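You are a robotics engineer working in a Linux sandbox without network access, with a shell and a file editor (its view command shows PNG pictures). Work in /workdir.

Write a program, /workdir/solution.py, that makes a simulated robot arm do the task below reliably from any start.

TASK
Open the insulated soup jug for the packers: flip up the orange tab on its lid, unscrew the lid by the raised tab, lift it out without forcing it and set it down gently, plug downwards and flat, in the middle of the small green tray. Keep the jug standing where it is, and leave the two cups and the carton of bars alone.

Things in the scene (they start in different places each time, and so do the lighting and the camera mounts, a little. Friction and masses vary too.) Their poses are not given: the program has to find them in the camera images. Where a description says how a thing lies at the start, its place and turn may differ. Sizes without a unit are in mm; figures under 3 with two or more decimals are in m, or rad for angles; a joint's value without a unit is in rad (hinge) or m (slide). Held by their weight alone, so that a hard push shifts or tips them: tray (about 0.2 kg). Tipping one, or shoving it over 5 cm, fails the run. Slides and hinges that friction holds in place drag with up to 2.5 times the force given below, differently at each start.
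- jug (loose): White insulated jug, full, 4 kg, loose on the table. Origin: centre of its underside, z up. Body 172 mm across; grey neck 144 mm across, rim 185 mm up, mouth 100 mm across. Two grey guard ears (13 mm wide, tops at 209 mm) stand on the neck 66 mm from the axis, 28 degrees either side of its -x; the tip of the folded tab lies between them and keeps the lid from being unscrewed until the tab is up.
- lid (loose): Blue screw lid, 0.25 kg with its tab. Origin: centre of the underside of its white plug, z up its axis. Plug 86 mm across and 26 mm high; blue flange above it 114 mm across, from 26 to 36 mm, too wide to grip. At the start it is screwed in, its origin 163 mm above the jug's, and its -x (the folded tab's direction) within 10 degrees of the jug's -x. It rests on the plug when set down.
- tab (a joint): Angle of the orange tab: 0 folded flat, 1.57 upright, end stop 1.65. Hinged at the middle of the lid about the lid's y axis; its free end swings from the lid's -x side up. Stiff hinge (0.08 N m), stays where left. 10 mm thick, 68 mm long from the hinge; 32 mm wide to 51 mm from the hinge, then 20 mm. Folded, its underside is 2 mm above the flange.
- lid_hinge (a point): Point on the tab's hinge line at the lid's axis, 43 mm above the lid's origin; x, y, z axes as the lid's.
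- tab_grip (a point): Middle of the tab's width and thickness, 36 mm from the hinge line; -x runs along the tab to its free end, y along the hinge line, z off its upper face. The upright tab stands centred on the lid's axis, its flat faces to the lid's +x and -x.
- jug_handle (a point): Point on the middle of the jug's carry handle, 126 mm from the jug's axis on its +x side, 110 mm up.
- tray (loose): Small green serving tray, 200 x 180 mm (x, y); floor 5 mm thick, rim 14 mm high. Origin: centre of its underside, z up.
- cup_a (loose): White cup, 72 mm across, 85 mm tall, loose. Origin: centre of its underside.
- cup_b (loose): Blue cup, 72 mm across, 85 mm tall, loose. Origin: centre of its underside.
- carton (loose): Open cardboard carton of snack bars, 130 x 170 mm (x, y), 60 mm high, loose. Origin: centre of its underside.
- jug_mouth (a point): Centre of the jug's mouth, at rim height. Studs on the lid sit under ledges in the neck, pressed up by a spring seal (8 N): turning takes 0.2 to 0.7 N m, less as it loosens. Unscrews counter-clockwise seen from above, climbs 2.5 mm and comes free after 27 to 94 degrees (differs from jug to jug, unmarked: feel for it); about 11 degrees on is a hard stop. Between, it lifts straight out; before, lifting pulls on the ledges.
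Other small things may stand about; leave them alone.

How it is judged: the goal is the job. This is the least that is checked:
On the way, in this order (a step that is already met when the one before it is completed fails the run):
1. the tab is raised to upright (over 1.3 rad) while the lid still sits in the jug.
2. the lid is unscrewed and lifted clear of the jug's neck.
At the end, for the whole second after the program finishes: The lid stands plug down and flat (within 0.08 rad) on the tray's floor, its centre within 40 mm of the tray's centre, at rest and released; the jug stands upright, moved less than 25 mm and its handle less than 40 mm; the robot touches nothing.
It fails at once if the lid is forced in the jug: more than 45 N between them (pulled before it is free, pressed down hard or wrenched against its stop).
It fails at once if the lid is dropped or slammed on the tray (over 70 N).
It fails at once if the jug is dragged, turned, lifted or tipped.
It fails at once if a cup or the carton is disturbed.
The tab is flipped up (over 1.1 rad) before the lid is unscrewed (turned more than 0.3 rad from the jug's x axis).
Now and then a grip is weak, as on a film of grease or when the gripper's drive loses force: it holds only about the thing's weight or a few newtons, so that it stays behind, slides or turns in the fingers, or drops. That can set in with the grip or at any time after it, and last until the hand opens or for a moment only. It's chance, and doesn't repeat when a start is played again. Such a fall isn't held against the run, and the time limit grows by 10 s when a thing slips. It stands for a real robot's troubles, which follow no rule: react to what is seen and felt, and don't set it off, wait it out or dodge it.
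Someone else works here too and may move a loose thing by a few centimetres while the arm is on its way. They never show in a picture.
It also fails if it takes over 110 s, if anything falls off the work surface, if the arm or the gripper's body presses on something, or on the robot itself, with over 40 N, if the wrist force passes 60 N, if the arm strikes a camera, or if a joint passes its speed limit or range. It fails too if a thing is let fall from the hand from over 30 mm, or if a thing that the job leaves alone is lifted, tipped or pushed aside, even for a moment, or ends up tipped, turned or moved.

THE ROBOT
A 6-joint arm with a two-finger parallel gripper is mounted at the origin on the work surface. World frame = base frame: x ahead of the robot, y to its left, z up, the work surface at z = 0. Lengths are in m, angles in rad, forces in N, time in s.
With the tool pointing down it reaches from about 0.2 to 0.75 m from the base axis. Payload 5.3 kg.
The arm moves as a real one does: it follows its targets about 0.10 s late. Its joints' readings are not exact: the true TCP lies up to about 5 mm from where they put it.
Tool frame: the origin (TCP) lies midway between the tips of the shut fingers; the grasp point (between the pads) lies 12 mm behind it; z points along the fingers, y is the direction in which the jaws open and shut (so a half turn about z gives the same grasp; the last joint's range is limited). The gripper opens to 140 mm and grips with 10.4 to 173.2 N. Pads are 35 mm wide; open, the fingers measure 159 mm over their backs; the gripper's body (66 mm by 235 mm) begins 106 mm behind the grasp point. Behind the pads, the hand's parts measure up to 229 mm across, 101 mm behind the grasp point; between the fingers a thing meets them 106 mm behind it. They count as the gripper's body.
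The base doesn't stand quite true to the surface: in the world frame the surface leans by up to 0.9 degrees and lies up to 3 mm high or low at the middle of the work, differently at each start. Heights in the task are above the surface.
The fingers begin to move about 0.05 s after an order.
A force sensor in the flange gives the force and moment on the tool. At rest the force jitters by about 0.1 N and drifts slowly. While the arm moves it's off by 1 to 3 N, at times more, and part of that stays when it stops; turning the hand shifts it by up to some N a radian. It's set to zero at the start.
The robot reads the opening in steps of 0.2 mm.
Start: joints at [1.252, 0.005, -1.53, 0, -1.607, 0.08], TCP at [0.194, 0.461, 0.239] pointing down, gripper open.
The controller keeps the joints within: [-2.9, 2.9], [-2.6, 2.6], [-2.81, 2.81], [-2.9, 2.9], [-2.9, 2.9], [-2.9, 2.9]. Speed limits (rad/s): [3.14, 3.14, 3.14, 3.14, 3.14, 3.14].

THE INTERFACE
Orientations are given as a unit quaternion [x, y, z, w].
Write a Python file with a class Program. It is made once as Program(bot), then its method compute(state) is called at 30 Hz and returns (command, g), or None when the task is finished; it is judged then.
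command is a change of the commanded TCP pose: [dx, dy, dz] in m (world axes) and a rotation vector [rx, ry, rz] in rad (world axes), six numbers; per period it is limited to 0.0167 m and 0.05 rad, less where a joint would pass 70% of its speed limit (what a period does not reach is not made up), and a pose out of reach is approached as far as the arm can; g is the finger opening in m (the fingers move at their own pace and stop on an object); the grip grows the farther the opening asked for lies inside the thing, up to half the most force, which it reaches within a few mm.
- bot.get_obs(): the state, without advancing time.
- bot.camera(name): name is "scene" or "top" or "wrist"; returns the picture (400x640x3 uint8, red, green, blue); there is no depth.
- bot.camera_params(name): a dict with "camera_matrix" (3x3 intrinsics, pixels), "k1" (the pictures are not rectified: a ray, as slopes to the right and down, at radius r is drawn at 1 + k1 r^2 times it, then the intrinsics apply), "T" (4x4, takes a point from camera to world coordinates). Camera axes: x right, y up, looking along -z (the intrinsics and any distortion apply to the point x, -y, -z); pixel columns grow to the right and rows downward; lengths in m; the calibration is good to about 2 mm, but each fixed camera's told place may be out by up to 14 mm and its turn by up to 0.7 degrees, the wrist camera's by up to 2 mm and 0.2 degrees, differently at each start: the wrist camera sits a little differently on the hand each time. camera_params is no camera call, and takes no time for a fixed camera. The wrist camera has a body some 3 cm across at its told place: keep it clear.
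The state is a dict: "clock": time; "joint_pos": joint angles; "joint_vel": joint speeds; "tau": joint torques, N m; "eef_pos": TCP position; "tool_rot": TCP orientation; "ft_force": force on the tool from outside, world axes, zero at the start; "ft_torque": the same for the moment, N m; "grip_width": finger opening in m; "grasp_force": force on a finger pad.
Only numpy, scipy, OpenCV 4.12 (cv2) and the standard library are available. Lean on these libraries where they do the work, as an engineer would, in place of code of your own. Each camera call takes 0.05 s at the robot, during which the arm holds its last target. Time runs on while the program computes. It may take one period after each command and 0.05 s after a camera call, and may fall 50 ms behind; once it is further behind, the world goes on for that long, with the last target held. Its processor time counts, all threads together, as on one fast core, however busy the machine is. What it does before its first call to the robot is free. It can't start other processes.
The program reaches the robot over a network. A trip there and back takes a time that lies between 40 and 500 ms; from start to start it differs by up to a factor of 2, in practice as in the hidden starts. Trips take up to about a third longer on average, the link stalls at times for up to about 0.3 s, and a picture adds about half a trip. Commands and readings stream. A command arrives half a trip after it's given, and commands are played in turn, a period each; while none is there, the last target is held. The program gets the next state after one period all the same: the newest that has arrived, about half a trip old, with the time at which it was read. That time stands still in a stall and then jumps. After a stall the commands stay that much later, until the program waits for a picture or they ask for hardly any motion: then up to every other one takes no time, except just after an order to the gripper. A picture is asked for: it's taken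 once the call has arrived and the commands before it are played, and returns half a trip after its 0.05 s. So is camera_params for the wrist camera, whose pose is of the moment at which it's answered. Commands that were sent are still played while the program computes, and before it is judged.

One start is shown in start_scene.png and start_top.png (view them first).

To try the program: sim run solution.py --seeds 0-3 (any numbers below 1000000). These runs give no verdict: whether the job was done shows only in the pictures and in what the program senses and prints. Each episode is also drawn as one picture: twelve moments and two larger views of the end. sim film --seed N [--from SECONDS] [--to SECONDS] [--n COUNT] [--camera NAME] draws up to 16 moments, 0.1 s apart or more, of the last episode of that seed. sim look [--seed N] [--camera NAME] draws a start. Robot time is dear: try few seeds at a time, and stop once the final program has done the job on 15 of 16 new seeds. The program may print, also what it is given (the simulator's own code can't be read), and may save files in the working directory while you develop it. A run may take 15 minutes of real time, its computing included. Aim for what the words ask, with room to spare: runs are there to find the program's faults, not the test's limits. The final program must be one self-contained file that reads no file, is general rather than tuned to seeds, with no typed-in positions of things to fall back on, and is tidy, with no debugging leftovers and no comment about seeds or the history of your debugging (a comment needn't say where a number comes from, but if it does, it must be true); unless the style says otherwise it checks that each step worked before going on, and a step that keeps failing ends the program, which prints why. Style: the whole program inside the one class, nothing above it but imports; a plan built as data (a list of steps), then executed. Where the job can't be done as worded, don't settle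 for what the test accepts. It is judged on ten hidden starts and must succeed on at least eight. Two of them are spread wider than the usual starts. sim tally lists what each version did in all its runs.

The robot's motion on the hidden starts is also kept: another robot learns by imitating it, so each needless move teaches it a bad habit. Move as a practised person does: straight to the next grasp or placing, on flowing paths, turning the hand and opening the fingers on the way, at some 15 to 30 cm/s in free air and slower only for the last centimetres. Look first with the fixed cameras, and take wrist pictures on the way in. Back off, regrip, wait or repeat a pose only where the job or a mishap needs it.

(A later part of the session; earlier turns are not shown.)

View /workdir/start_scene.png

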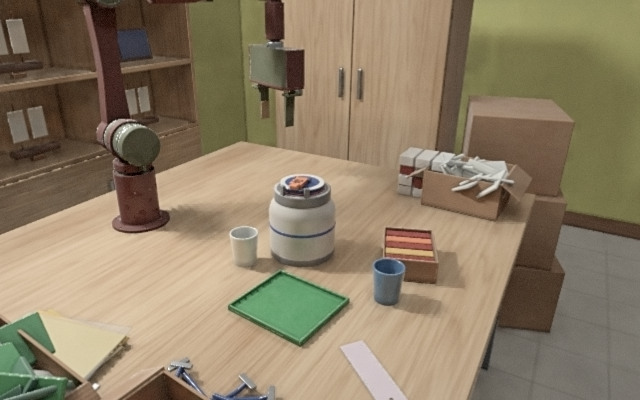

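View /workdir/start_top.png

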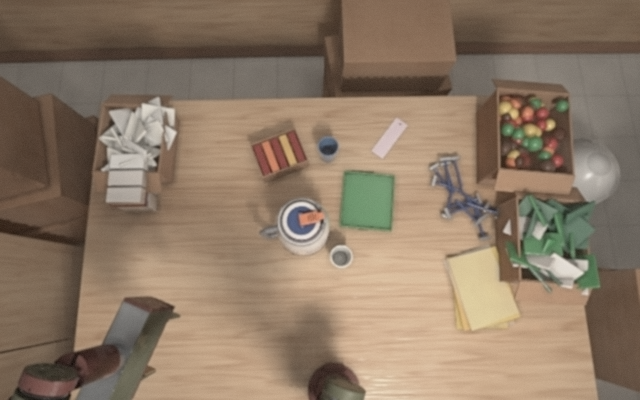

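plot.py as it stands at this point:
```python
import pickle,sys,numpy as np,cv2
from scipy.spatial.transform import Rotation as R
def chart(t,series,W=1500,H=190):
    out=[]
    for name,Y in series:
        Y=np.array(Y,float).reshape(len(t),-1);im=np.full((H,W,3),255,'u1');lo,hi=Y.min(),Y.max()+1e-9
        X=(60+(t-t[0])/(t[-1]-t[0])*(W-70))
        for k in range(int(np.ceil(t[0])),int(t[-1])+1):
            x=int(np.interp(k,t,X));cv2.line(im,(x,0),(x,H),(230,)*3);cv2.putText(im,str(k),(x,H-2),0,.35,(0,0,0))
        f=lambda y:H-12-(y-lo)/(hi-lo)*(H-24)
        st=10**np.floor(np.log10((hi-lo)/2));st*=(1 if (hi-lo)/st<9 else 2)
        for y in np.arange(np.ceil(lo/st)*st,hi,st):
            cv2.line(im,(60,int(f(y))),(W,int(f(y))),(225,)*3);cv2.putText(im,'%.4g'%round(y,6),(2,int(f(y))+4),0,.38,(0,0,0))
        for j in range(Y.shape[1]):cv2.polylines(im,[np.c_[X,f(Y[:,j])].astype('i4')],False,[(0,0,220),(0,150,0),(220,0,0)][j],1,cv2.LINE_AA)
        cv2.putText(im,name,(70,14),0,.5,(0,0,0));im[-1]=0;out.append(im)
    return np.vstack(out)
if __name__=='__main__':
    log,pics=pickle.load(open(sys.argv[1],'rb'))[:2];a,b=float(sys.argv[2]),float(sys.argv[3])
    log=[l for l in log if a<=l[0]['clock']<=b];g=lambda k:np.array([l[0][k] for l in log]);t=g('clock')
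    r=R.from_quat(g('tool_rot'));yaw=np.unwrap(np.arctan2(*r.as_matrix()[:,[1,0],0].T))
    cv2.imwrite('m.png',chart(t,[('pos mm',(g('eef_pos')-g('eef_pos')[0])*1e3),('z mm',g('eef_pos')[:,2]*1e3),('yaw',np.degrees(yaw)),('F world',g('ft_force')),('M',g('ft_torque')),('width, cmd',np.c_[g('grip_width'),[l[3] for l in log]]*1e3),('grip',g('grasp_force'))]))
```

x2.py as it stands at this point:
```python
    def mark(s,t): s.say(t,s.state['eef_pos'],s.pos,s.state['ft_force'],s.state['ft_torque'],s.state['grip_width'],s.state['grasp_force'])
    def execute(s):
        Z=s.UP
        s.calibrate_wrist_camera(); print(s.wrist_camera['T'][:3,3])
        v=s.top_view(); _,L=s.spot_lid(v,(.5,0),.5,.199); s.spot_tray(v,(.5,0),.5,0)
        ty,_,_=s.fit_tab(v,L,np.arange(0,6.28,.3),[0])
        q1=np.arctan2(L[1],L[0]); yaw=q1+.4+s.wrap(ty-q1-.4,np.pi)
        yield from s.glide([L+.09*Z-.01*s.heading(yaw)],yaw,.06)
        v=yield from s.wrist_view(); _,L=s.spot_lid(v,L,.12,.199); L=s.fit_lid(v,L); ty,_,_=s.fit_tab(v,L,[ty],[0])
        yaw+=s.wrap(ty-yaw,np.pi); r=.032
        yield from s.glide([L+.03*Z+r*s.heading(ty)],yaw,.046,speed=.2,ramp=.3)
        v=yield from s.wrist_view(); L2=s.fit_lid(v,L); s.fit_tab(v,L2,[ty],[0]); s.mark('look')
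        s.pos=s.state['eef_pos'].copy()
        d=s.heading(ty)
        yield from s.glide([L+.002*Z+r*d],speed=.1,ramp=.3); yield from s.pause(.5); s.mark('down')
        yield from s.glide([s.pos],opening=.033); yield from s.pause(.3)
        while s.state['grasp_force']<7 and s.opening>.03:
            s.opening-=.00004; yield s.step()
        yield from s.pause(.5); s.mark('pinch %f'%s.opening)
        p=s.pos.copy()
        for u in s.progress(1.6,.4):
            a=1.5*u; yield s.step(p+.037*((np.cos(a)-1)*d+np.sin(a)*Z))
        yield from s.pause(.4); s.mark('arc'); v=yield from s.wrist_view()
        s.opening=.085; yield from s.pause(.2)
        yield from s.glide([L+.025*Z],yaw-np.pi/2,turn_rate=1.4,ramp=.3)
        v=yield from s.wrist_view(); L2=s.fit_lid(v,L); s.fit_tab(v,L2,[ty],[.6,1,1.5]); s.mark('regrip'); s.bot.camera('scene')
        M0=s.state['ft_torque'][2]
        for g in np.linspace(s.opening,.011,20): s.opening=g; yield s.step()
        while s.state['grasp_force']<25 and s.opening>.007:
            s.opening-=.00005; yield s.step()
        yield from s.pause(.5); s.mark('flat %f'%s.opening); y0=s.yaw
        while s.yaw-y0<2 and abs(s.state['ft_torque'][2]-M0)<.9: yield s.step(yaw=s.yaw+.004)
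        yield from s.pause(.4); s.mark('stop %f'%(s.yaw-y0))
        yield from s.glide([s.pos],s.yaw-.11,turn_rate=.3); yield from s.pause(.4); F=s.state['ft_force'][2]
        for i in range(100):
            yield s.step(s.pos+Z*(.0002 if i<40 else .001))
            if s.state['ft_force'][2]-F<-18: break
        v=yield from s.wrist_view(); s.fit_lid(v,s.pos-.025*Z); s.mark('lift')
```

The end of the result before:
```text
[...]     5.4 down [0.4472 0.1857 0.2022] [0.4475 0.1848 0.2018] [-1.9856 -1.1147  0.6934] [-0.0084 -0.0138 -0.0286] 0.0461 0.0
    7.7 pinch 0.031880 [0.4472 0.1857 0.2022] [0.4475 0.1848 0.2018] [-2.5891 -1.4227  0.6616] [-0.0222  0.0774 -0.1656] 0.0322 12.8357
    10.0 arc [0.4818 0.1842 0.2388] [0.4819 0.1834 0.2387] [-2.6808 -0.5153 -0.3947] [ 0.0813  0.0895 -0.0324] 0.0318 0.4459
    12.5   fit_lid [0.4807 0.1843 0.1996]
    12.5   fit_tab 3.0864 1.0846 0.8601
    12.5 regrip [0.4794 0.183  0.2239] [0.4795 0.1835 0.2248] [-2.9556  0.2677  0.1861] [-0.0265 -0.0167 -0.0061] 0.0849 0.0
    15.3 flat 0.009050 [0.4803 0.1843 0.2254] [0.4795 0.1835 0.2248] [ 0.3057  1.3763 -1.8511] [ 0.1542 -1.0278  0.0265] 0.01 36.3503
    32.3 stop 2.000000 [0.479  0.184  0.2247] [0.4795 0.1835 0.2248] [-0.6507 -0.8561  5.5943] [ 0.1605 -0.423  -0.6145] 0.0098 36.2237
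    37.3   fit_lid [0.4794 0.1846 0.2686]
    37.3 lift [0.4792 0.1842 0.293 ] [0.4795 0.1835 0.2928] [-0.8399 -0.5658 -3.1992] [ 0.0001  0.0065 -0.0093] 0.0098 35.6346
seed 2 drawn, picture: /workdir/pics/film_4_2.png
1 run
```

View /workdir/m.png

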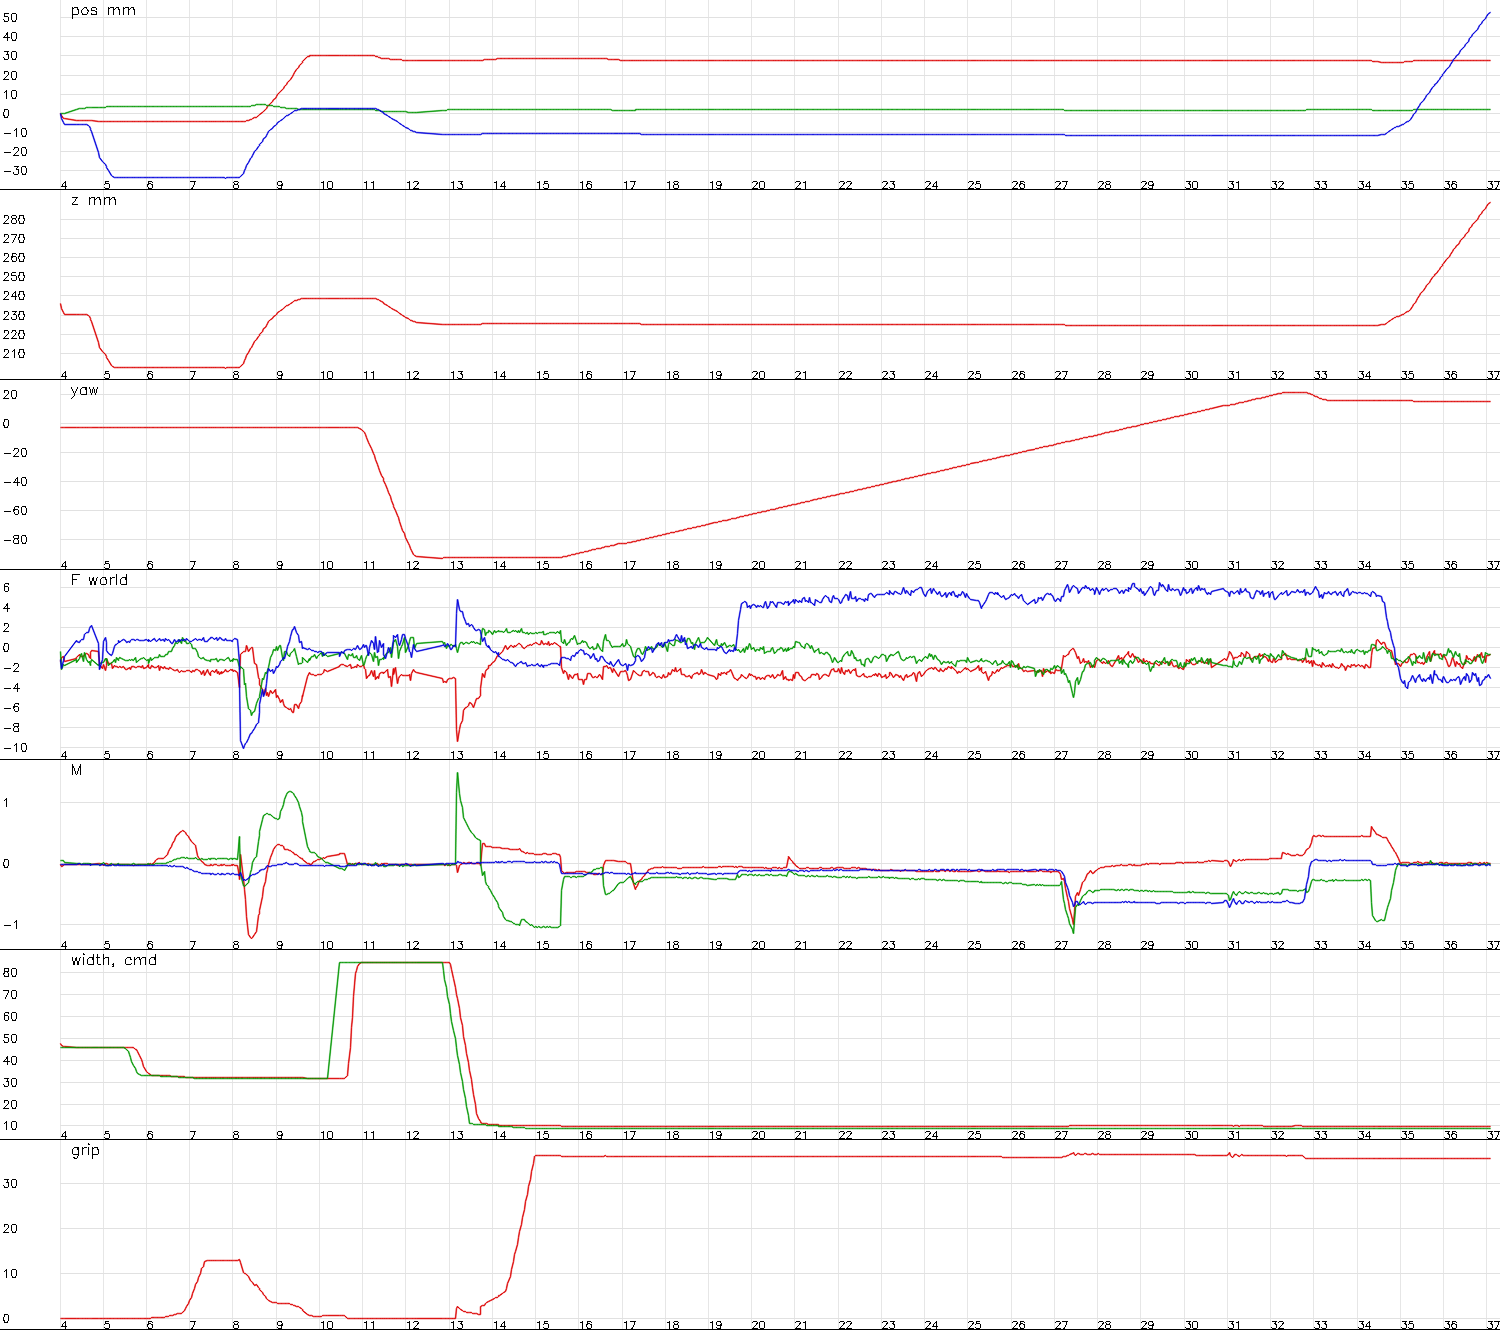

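```bash
cd /workdir; cp $(ls -t logs/*|head -1) e2.pkl; sed -i "s/('M',g('ft_torque')),/('Mxy',g('ft_torque')[:,:2]),('Mz',g('ft_torque')[:,2]),/" plot.py; python3 plot.py e2.pkl 14.5 28.5
```

View /workdir/m.png

View /workdir/pics/film_4_2.png

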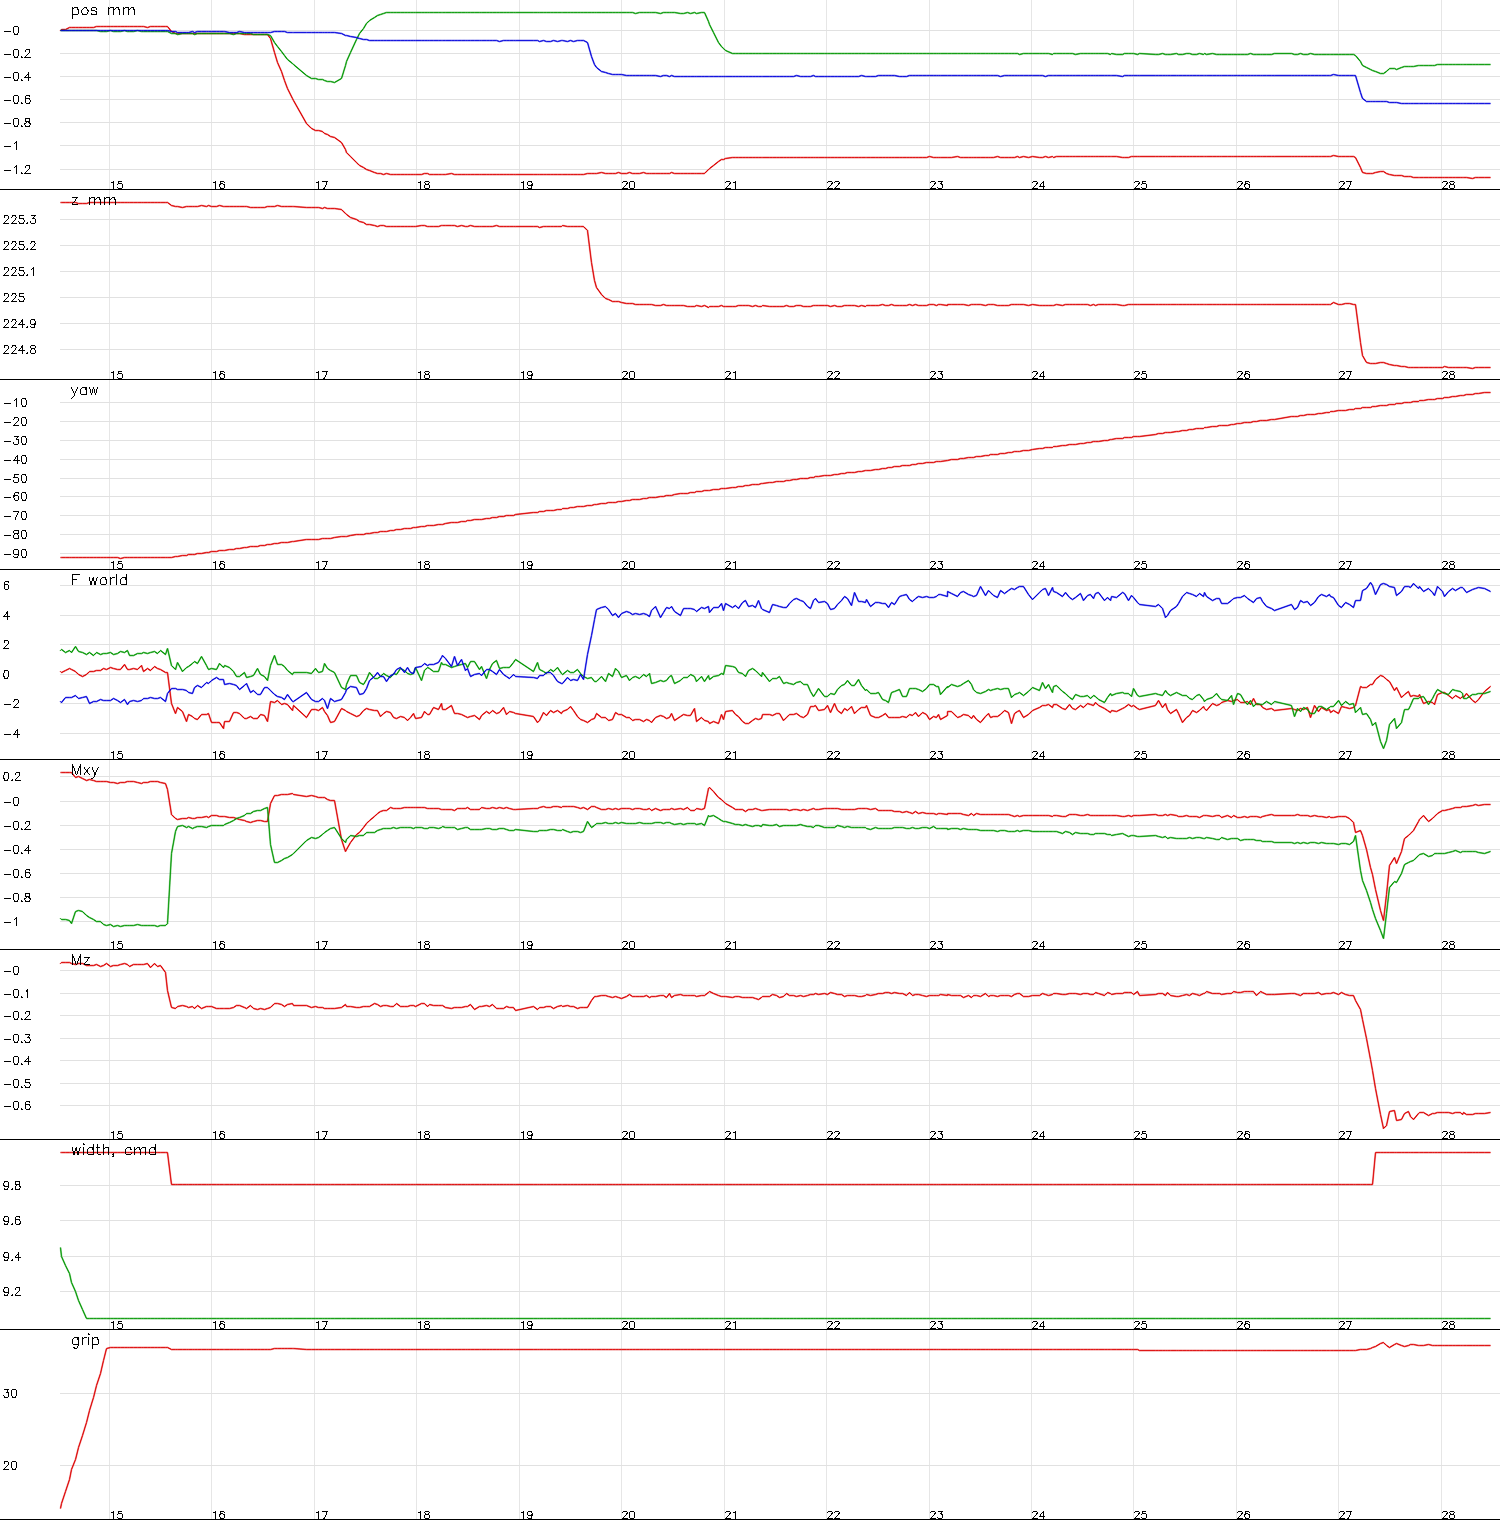

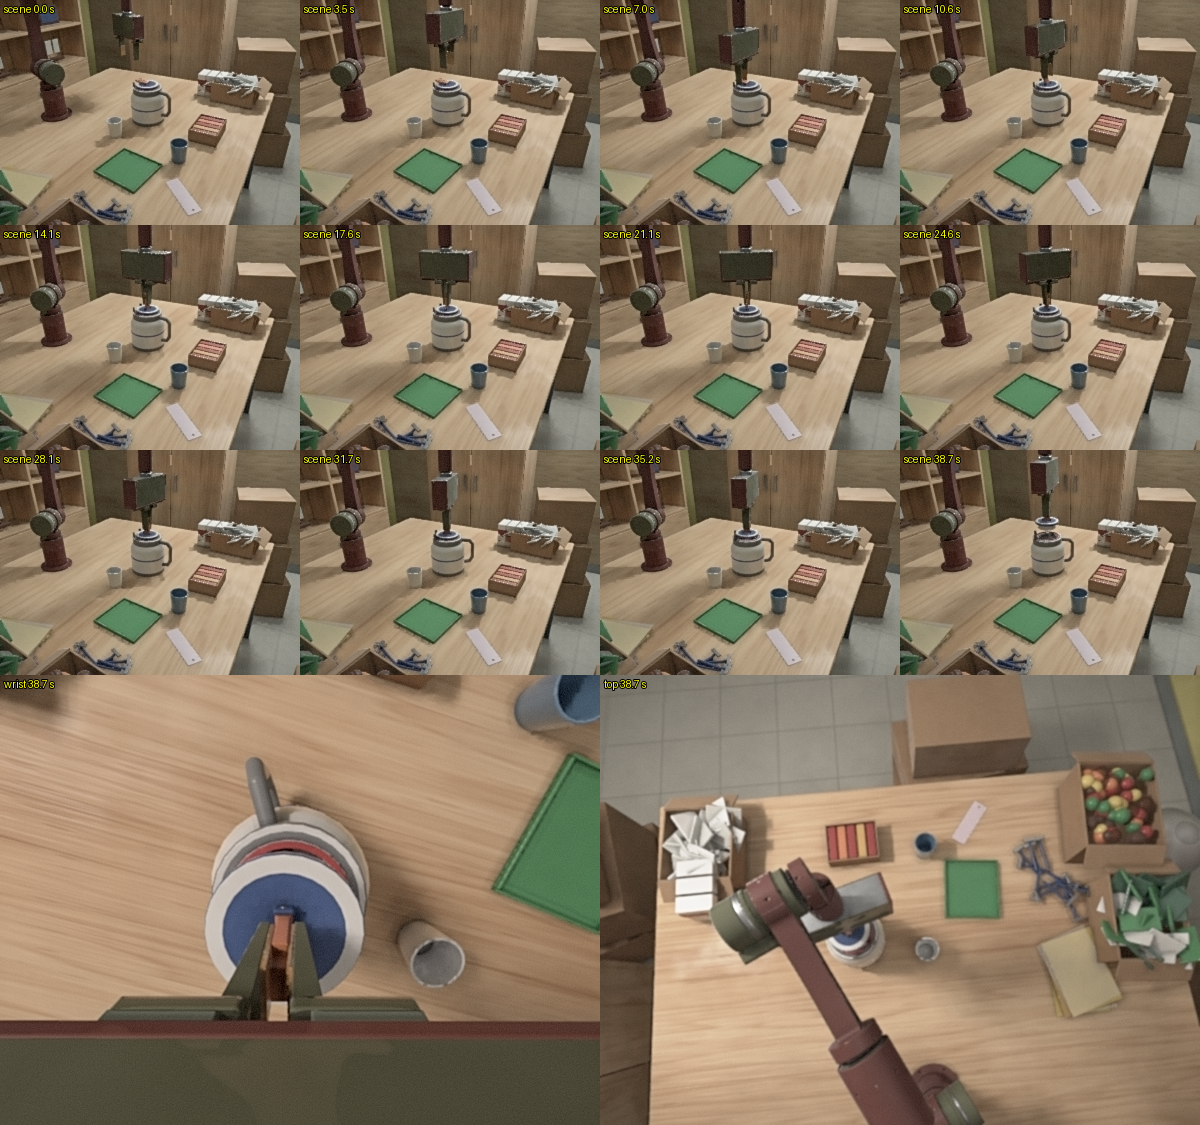

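```bash
cd /workdir; python3 - <<'E'
s=open('x2.py').read()
a=s.index("        yield from s.glide([s.pos],opening=.033)");b=s.index("        p=s.pos.copy()")
s=s[:a]+"""        yield from s.glide([s.pos],opening=.033)
        yield from s.glide([s.pos],opening=.0315); yield from s.pause(.4); s.mark('pinch')
"""+s[b:]
s=s.replace("M0=s.state['ft_torque'][2]","M0=s.state['ft_torque'][2];F0=s.state['ft_force'][2]")
a=s.index("        while s.yaw-y0<2");b=s.index("        yield from s.pause(.4); s.mark('stop")
s=s[:a]+"""        z0=s.state['eef_pos'][2]
        while s.yaw-y0<2 and abs(s.state['ft_torque'][2]-M0)<.55 and s.state['eef_pos'][2]<z0+.006:
            yield s.step(s.pos+Z*np.clip((s.state['ft_force'][2]-F0+5)*.0004,-.002,.003)/30,yaw=s.yaw+.005)
"""+s[b:]
s=s.replace("s.yaw-.11","s.yaw-.03")
open('x3.py','w').write(s)
E
python3 mk.py x3.py; sim run dev.py --seeds 2; cp $(ls -t logs/*|head -1) e3.pkl; sed -i "s/('z mm',g('eef_pos')\[:,2\]\*1e3)/('z mm',np.c_[g('eef_pos')[:,2],[l[1][2] for l in log]]*1e3)/" plot.py; python3 plot.py e3.pkl 13 24.5
```

View /workdir/m.png

```text
seed 2: ran (32.45 s, 0.43 s of it while the program computed)
  peaks (forces smoothed over 0.04 s; joint_speed as a share of its limit): {'wrist_N': 40.16, 'joint_speed': 0.43}
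  printed:
    logs/220446872.pkl
    [ 0.0902  0.0108 -0.2093]
    0.4   spot_lid 0.7376 [0.489 0.19  0.199]
    0.4   spot_tray 0.8968 [ 0.625 -0.2    0.   ] 0.0
    0.4   fit_tab 3.177 0.0 0.6912
    3.2   spot_lid 0.8361 [0.48  0.184 0.199]
    3.2   fit_lid [0.4796 0.1835 0.1997]
    3.2   fit_tab 3.1005 0.0231 0.9474
    4.3   fit_lid [0.4798 0.1847 0.201 ]
    4.3   fit_tab 3.1025 0.0 0.9584
    4.3 look [0.448  0.1843 0.2301] [0.4476 0.1848 0.2297] [-1.1723 -1.2639  0.3444] [-0.0045 -0.0035 -0.0126] 0.0461 0.0
    5.5 down [0.4472 0.1856 0.2021] [0.4476 0.1848 0.2017] [-2.1954 -1.1961  0.398 ] [-0.0127 -0.0099 -0.0201] 0.0461 0.0
    6.8 pinch [0.4472 0.1856 0.2021] [0.4476 0.1848 0.2017] [-2.4594 -1.7563  0.7717] [-0.1997  0.0521 -0.1793] 0.032 23.1021
    9.2 arc [0.4798 0.1859 0.2406] [0.4819 0.1834 0.2386] [-8.4034 -8.2738  7.3677] [-1.9017  1.8956  0.0512] 0.0316 7.5787
    11.7   fit_lid [0.4792 0.1847 0.199 ]
    11.7   fit_tab 3.0828 1.1536 0.8214
    11.7 regrip [0.48   0.1841 0.2238] [0.4796 0.1835 0.2247] [-3.1017  0.2405 -0.0486] [-0.0253 -0.0169 -0.0003] 0.0849 0.0
    14.4 flat 0.009050 [0.4796 0.1839 0.2251] [0.4796 0.1835 0.2247] [-0.0068  0.1     0.2111] [-0.0727 -0.8811 -0.0886] 0.01 36.3633
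    28.2 stop 2.005000 [0.4804 0.1847 0.2266] [0.4796 0.1835 0.225 ] [-0.6046  0.1552 -2.2943] [ 0.3748 -0.3515 -0.1072] 0.0098 35.6339
    31.1   fit_lid [0.477  0.1834 0.2064]
    31.1 lift [0.4776 0.1835 0.2312] [0.4796 0.1835 0.2328] [ -1.0273  -1.0976 -39.8674] [ 0.0851 -0.0982 -0.0129] 0.0098 35.6531
seed 2 drawn, picture: /workdir/pics/film_5_2.png
1 run
```

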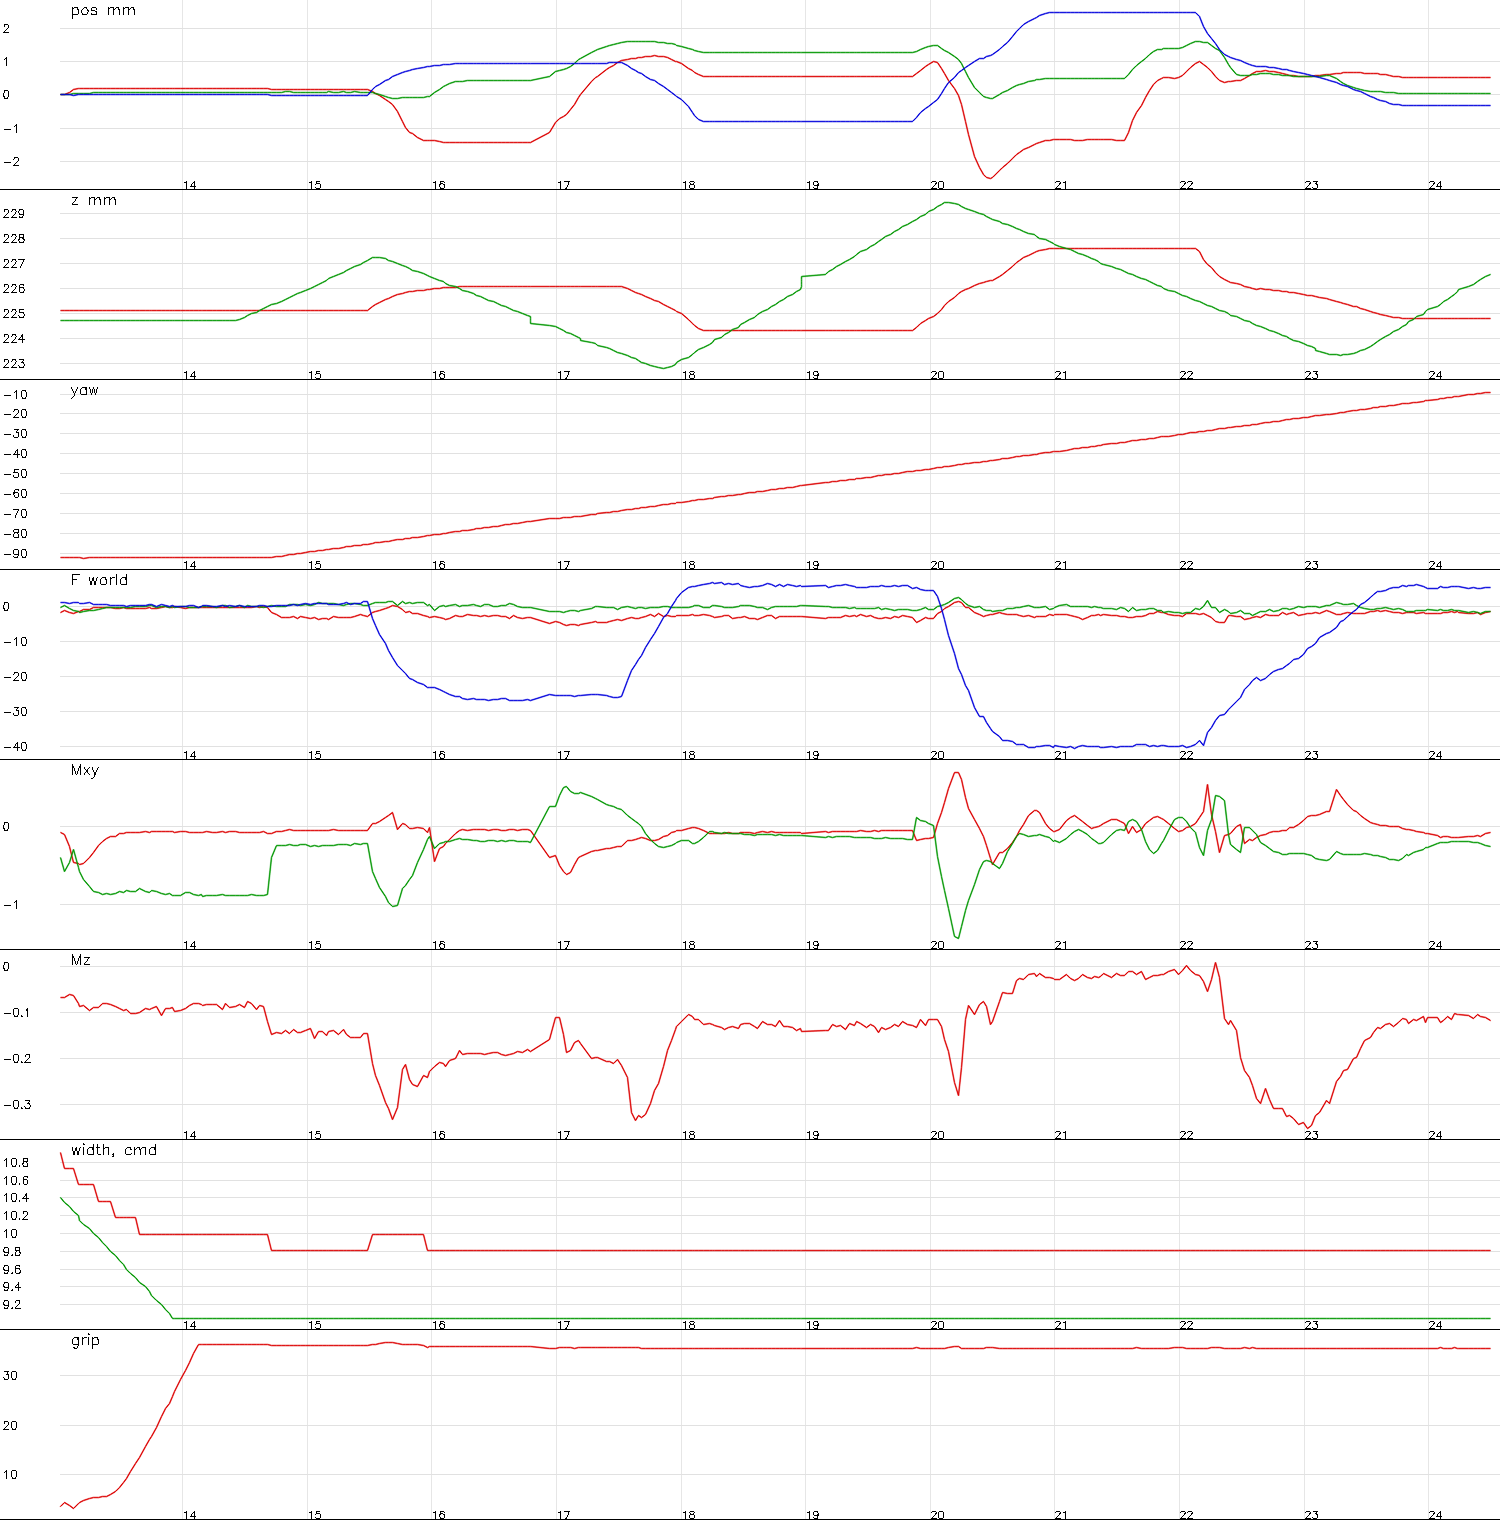

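```bash
cd /workdir; python3 plot.py e3.pkl 5 12; cp m.png m2.png; python3 -c "
import pickle,cv2,numpy as np
log,pics,_=pickle.load(open('e3.pkl','rb'))
z=lambda i,a=120,b=190:cv2.resize(pics[i][1][a:a+210,b:b+220,::-1],None,fx=3,fy=3,interpolation=cv2.INTER_CUBIC)
cv2.imwrite('m.png',np.vstack([np.hstack([z(3),z(4)]),np.hstack([z(5),z(6,20,200)])]))"
```

View /workdir/m.png

View /workdir/m2.png

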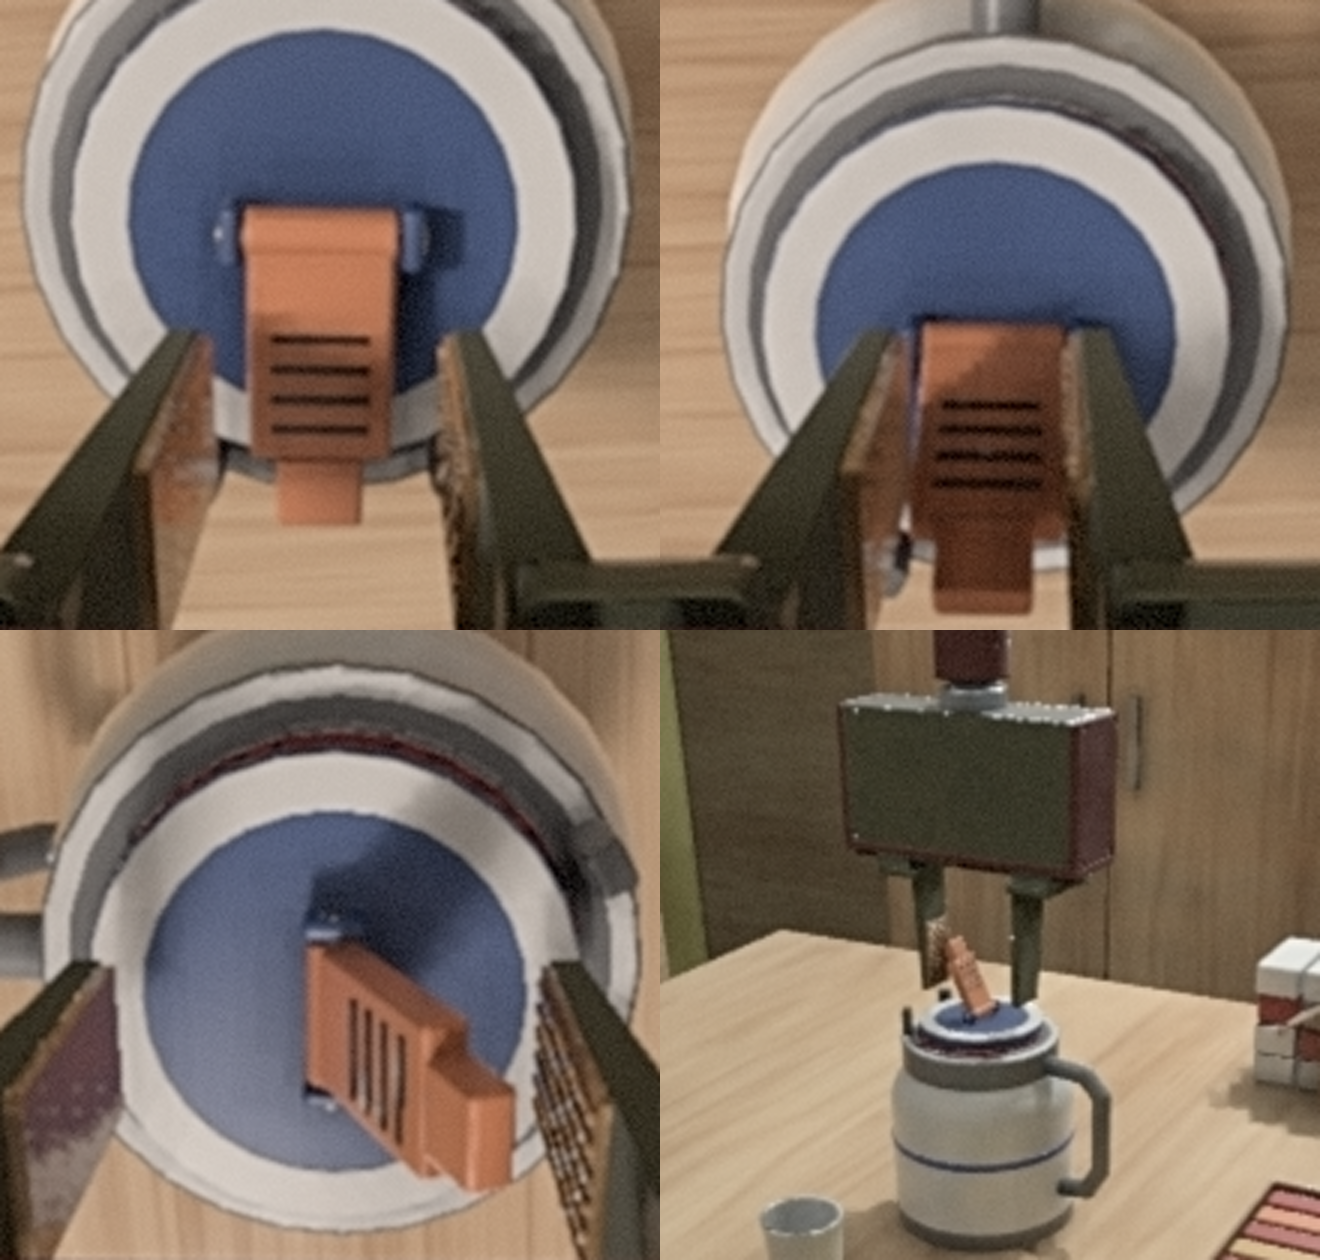

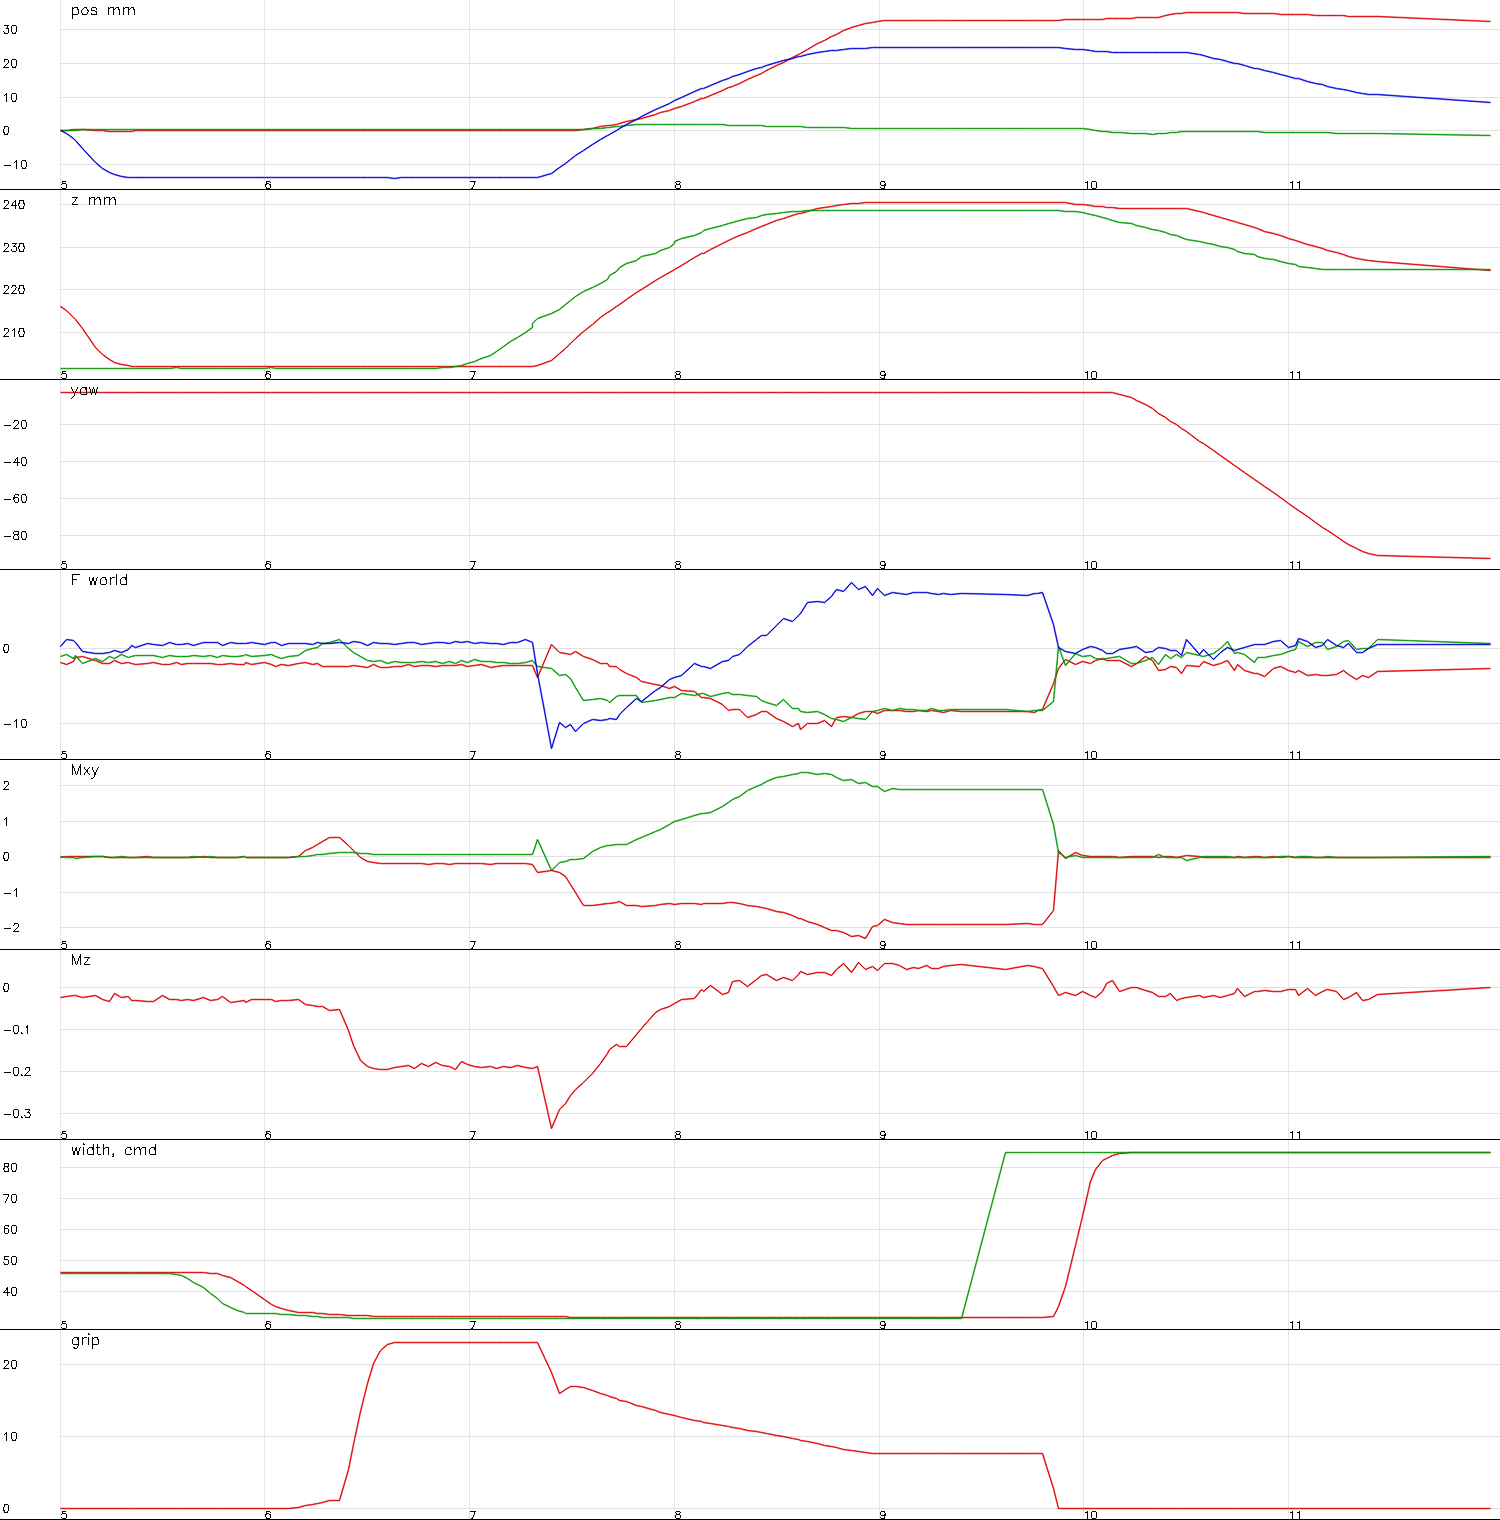

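```bash
cd /workdir; python3 plot.py e3.pkl 22 31
```

View /workdir/m.png

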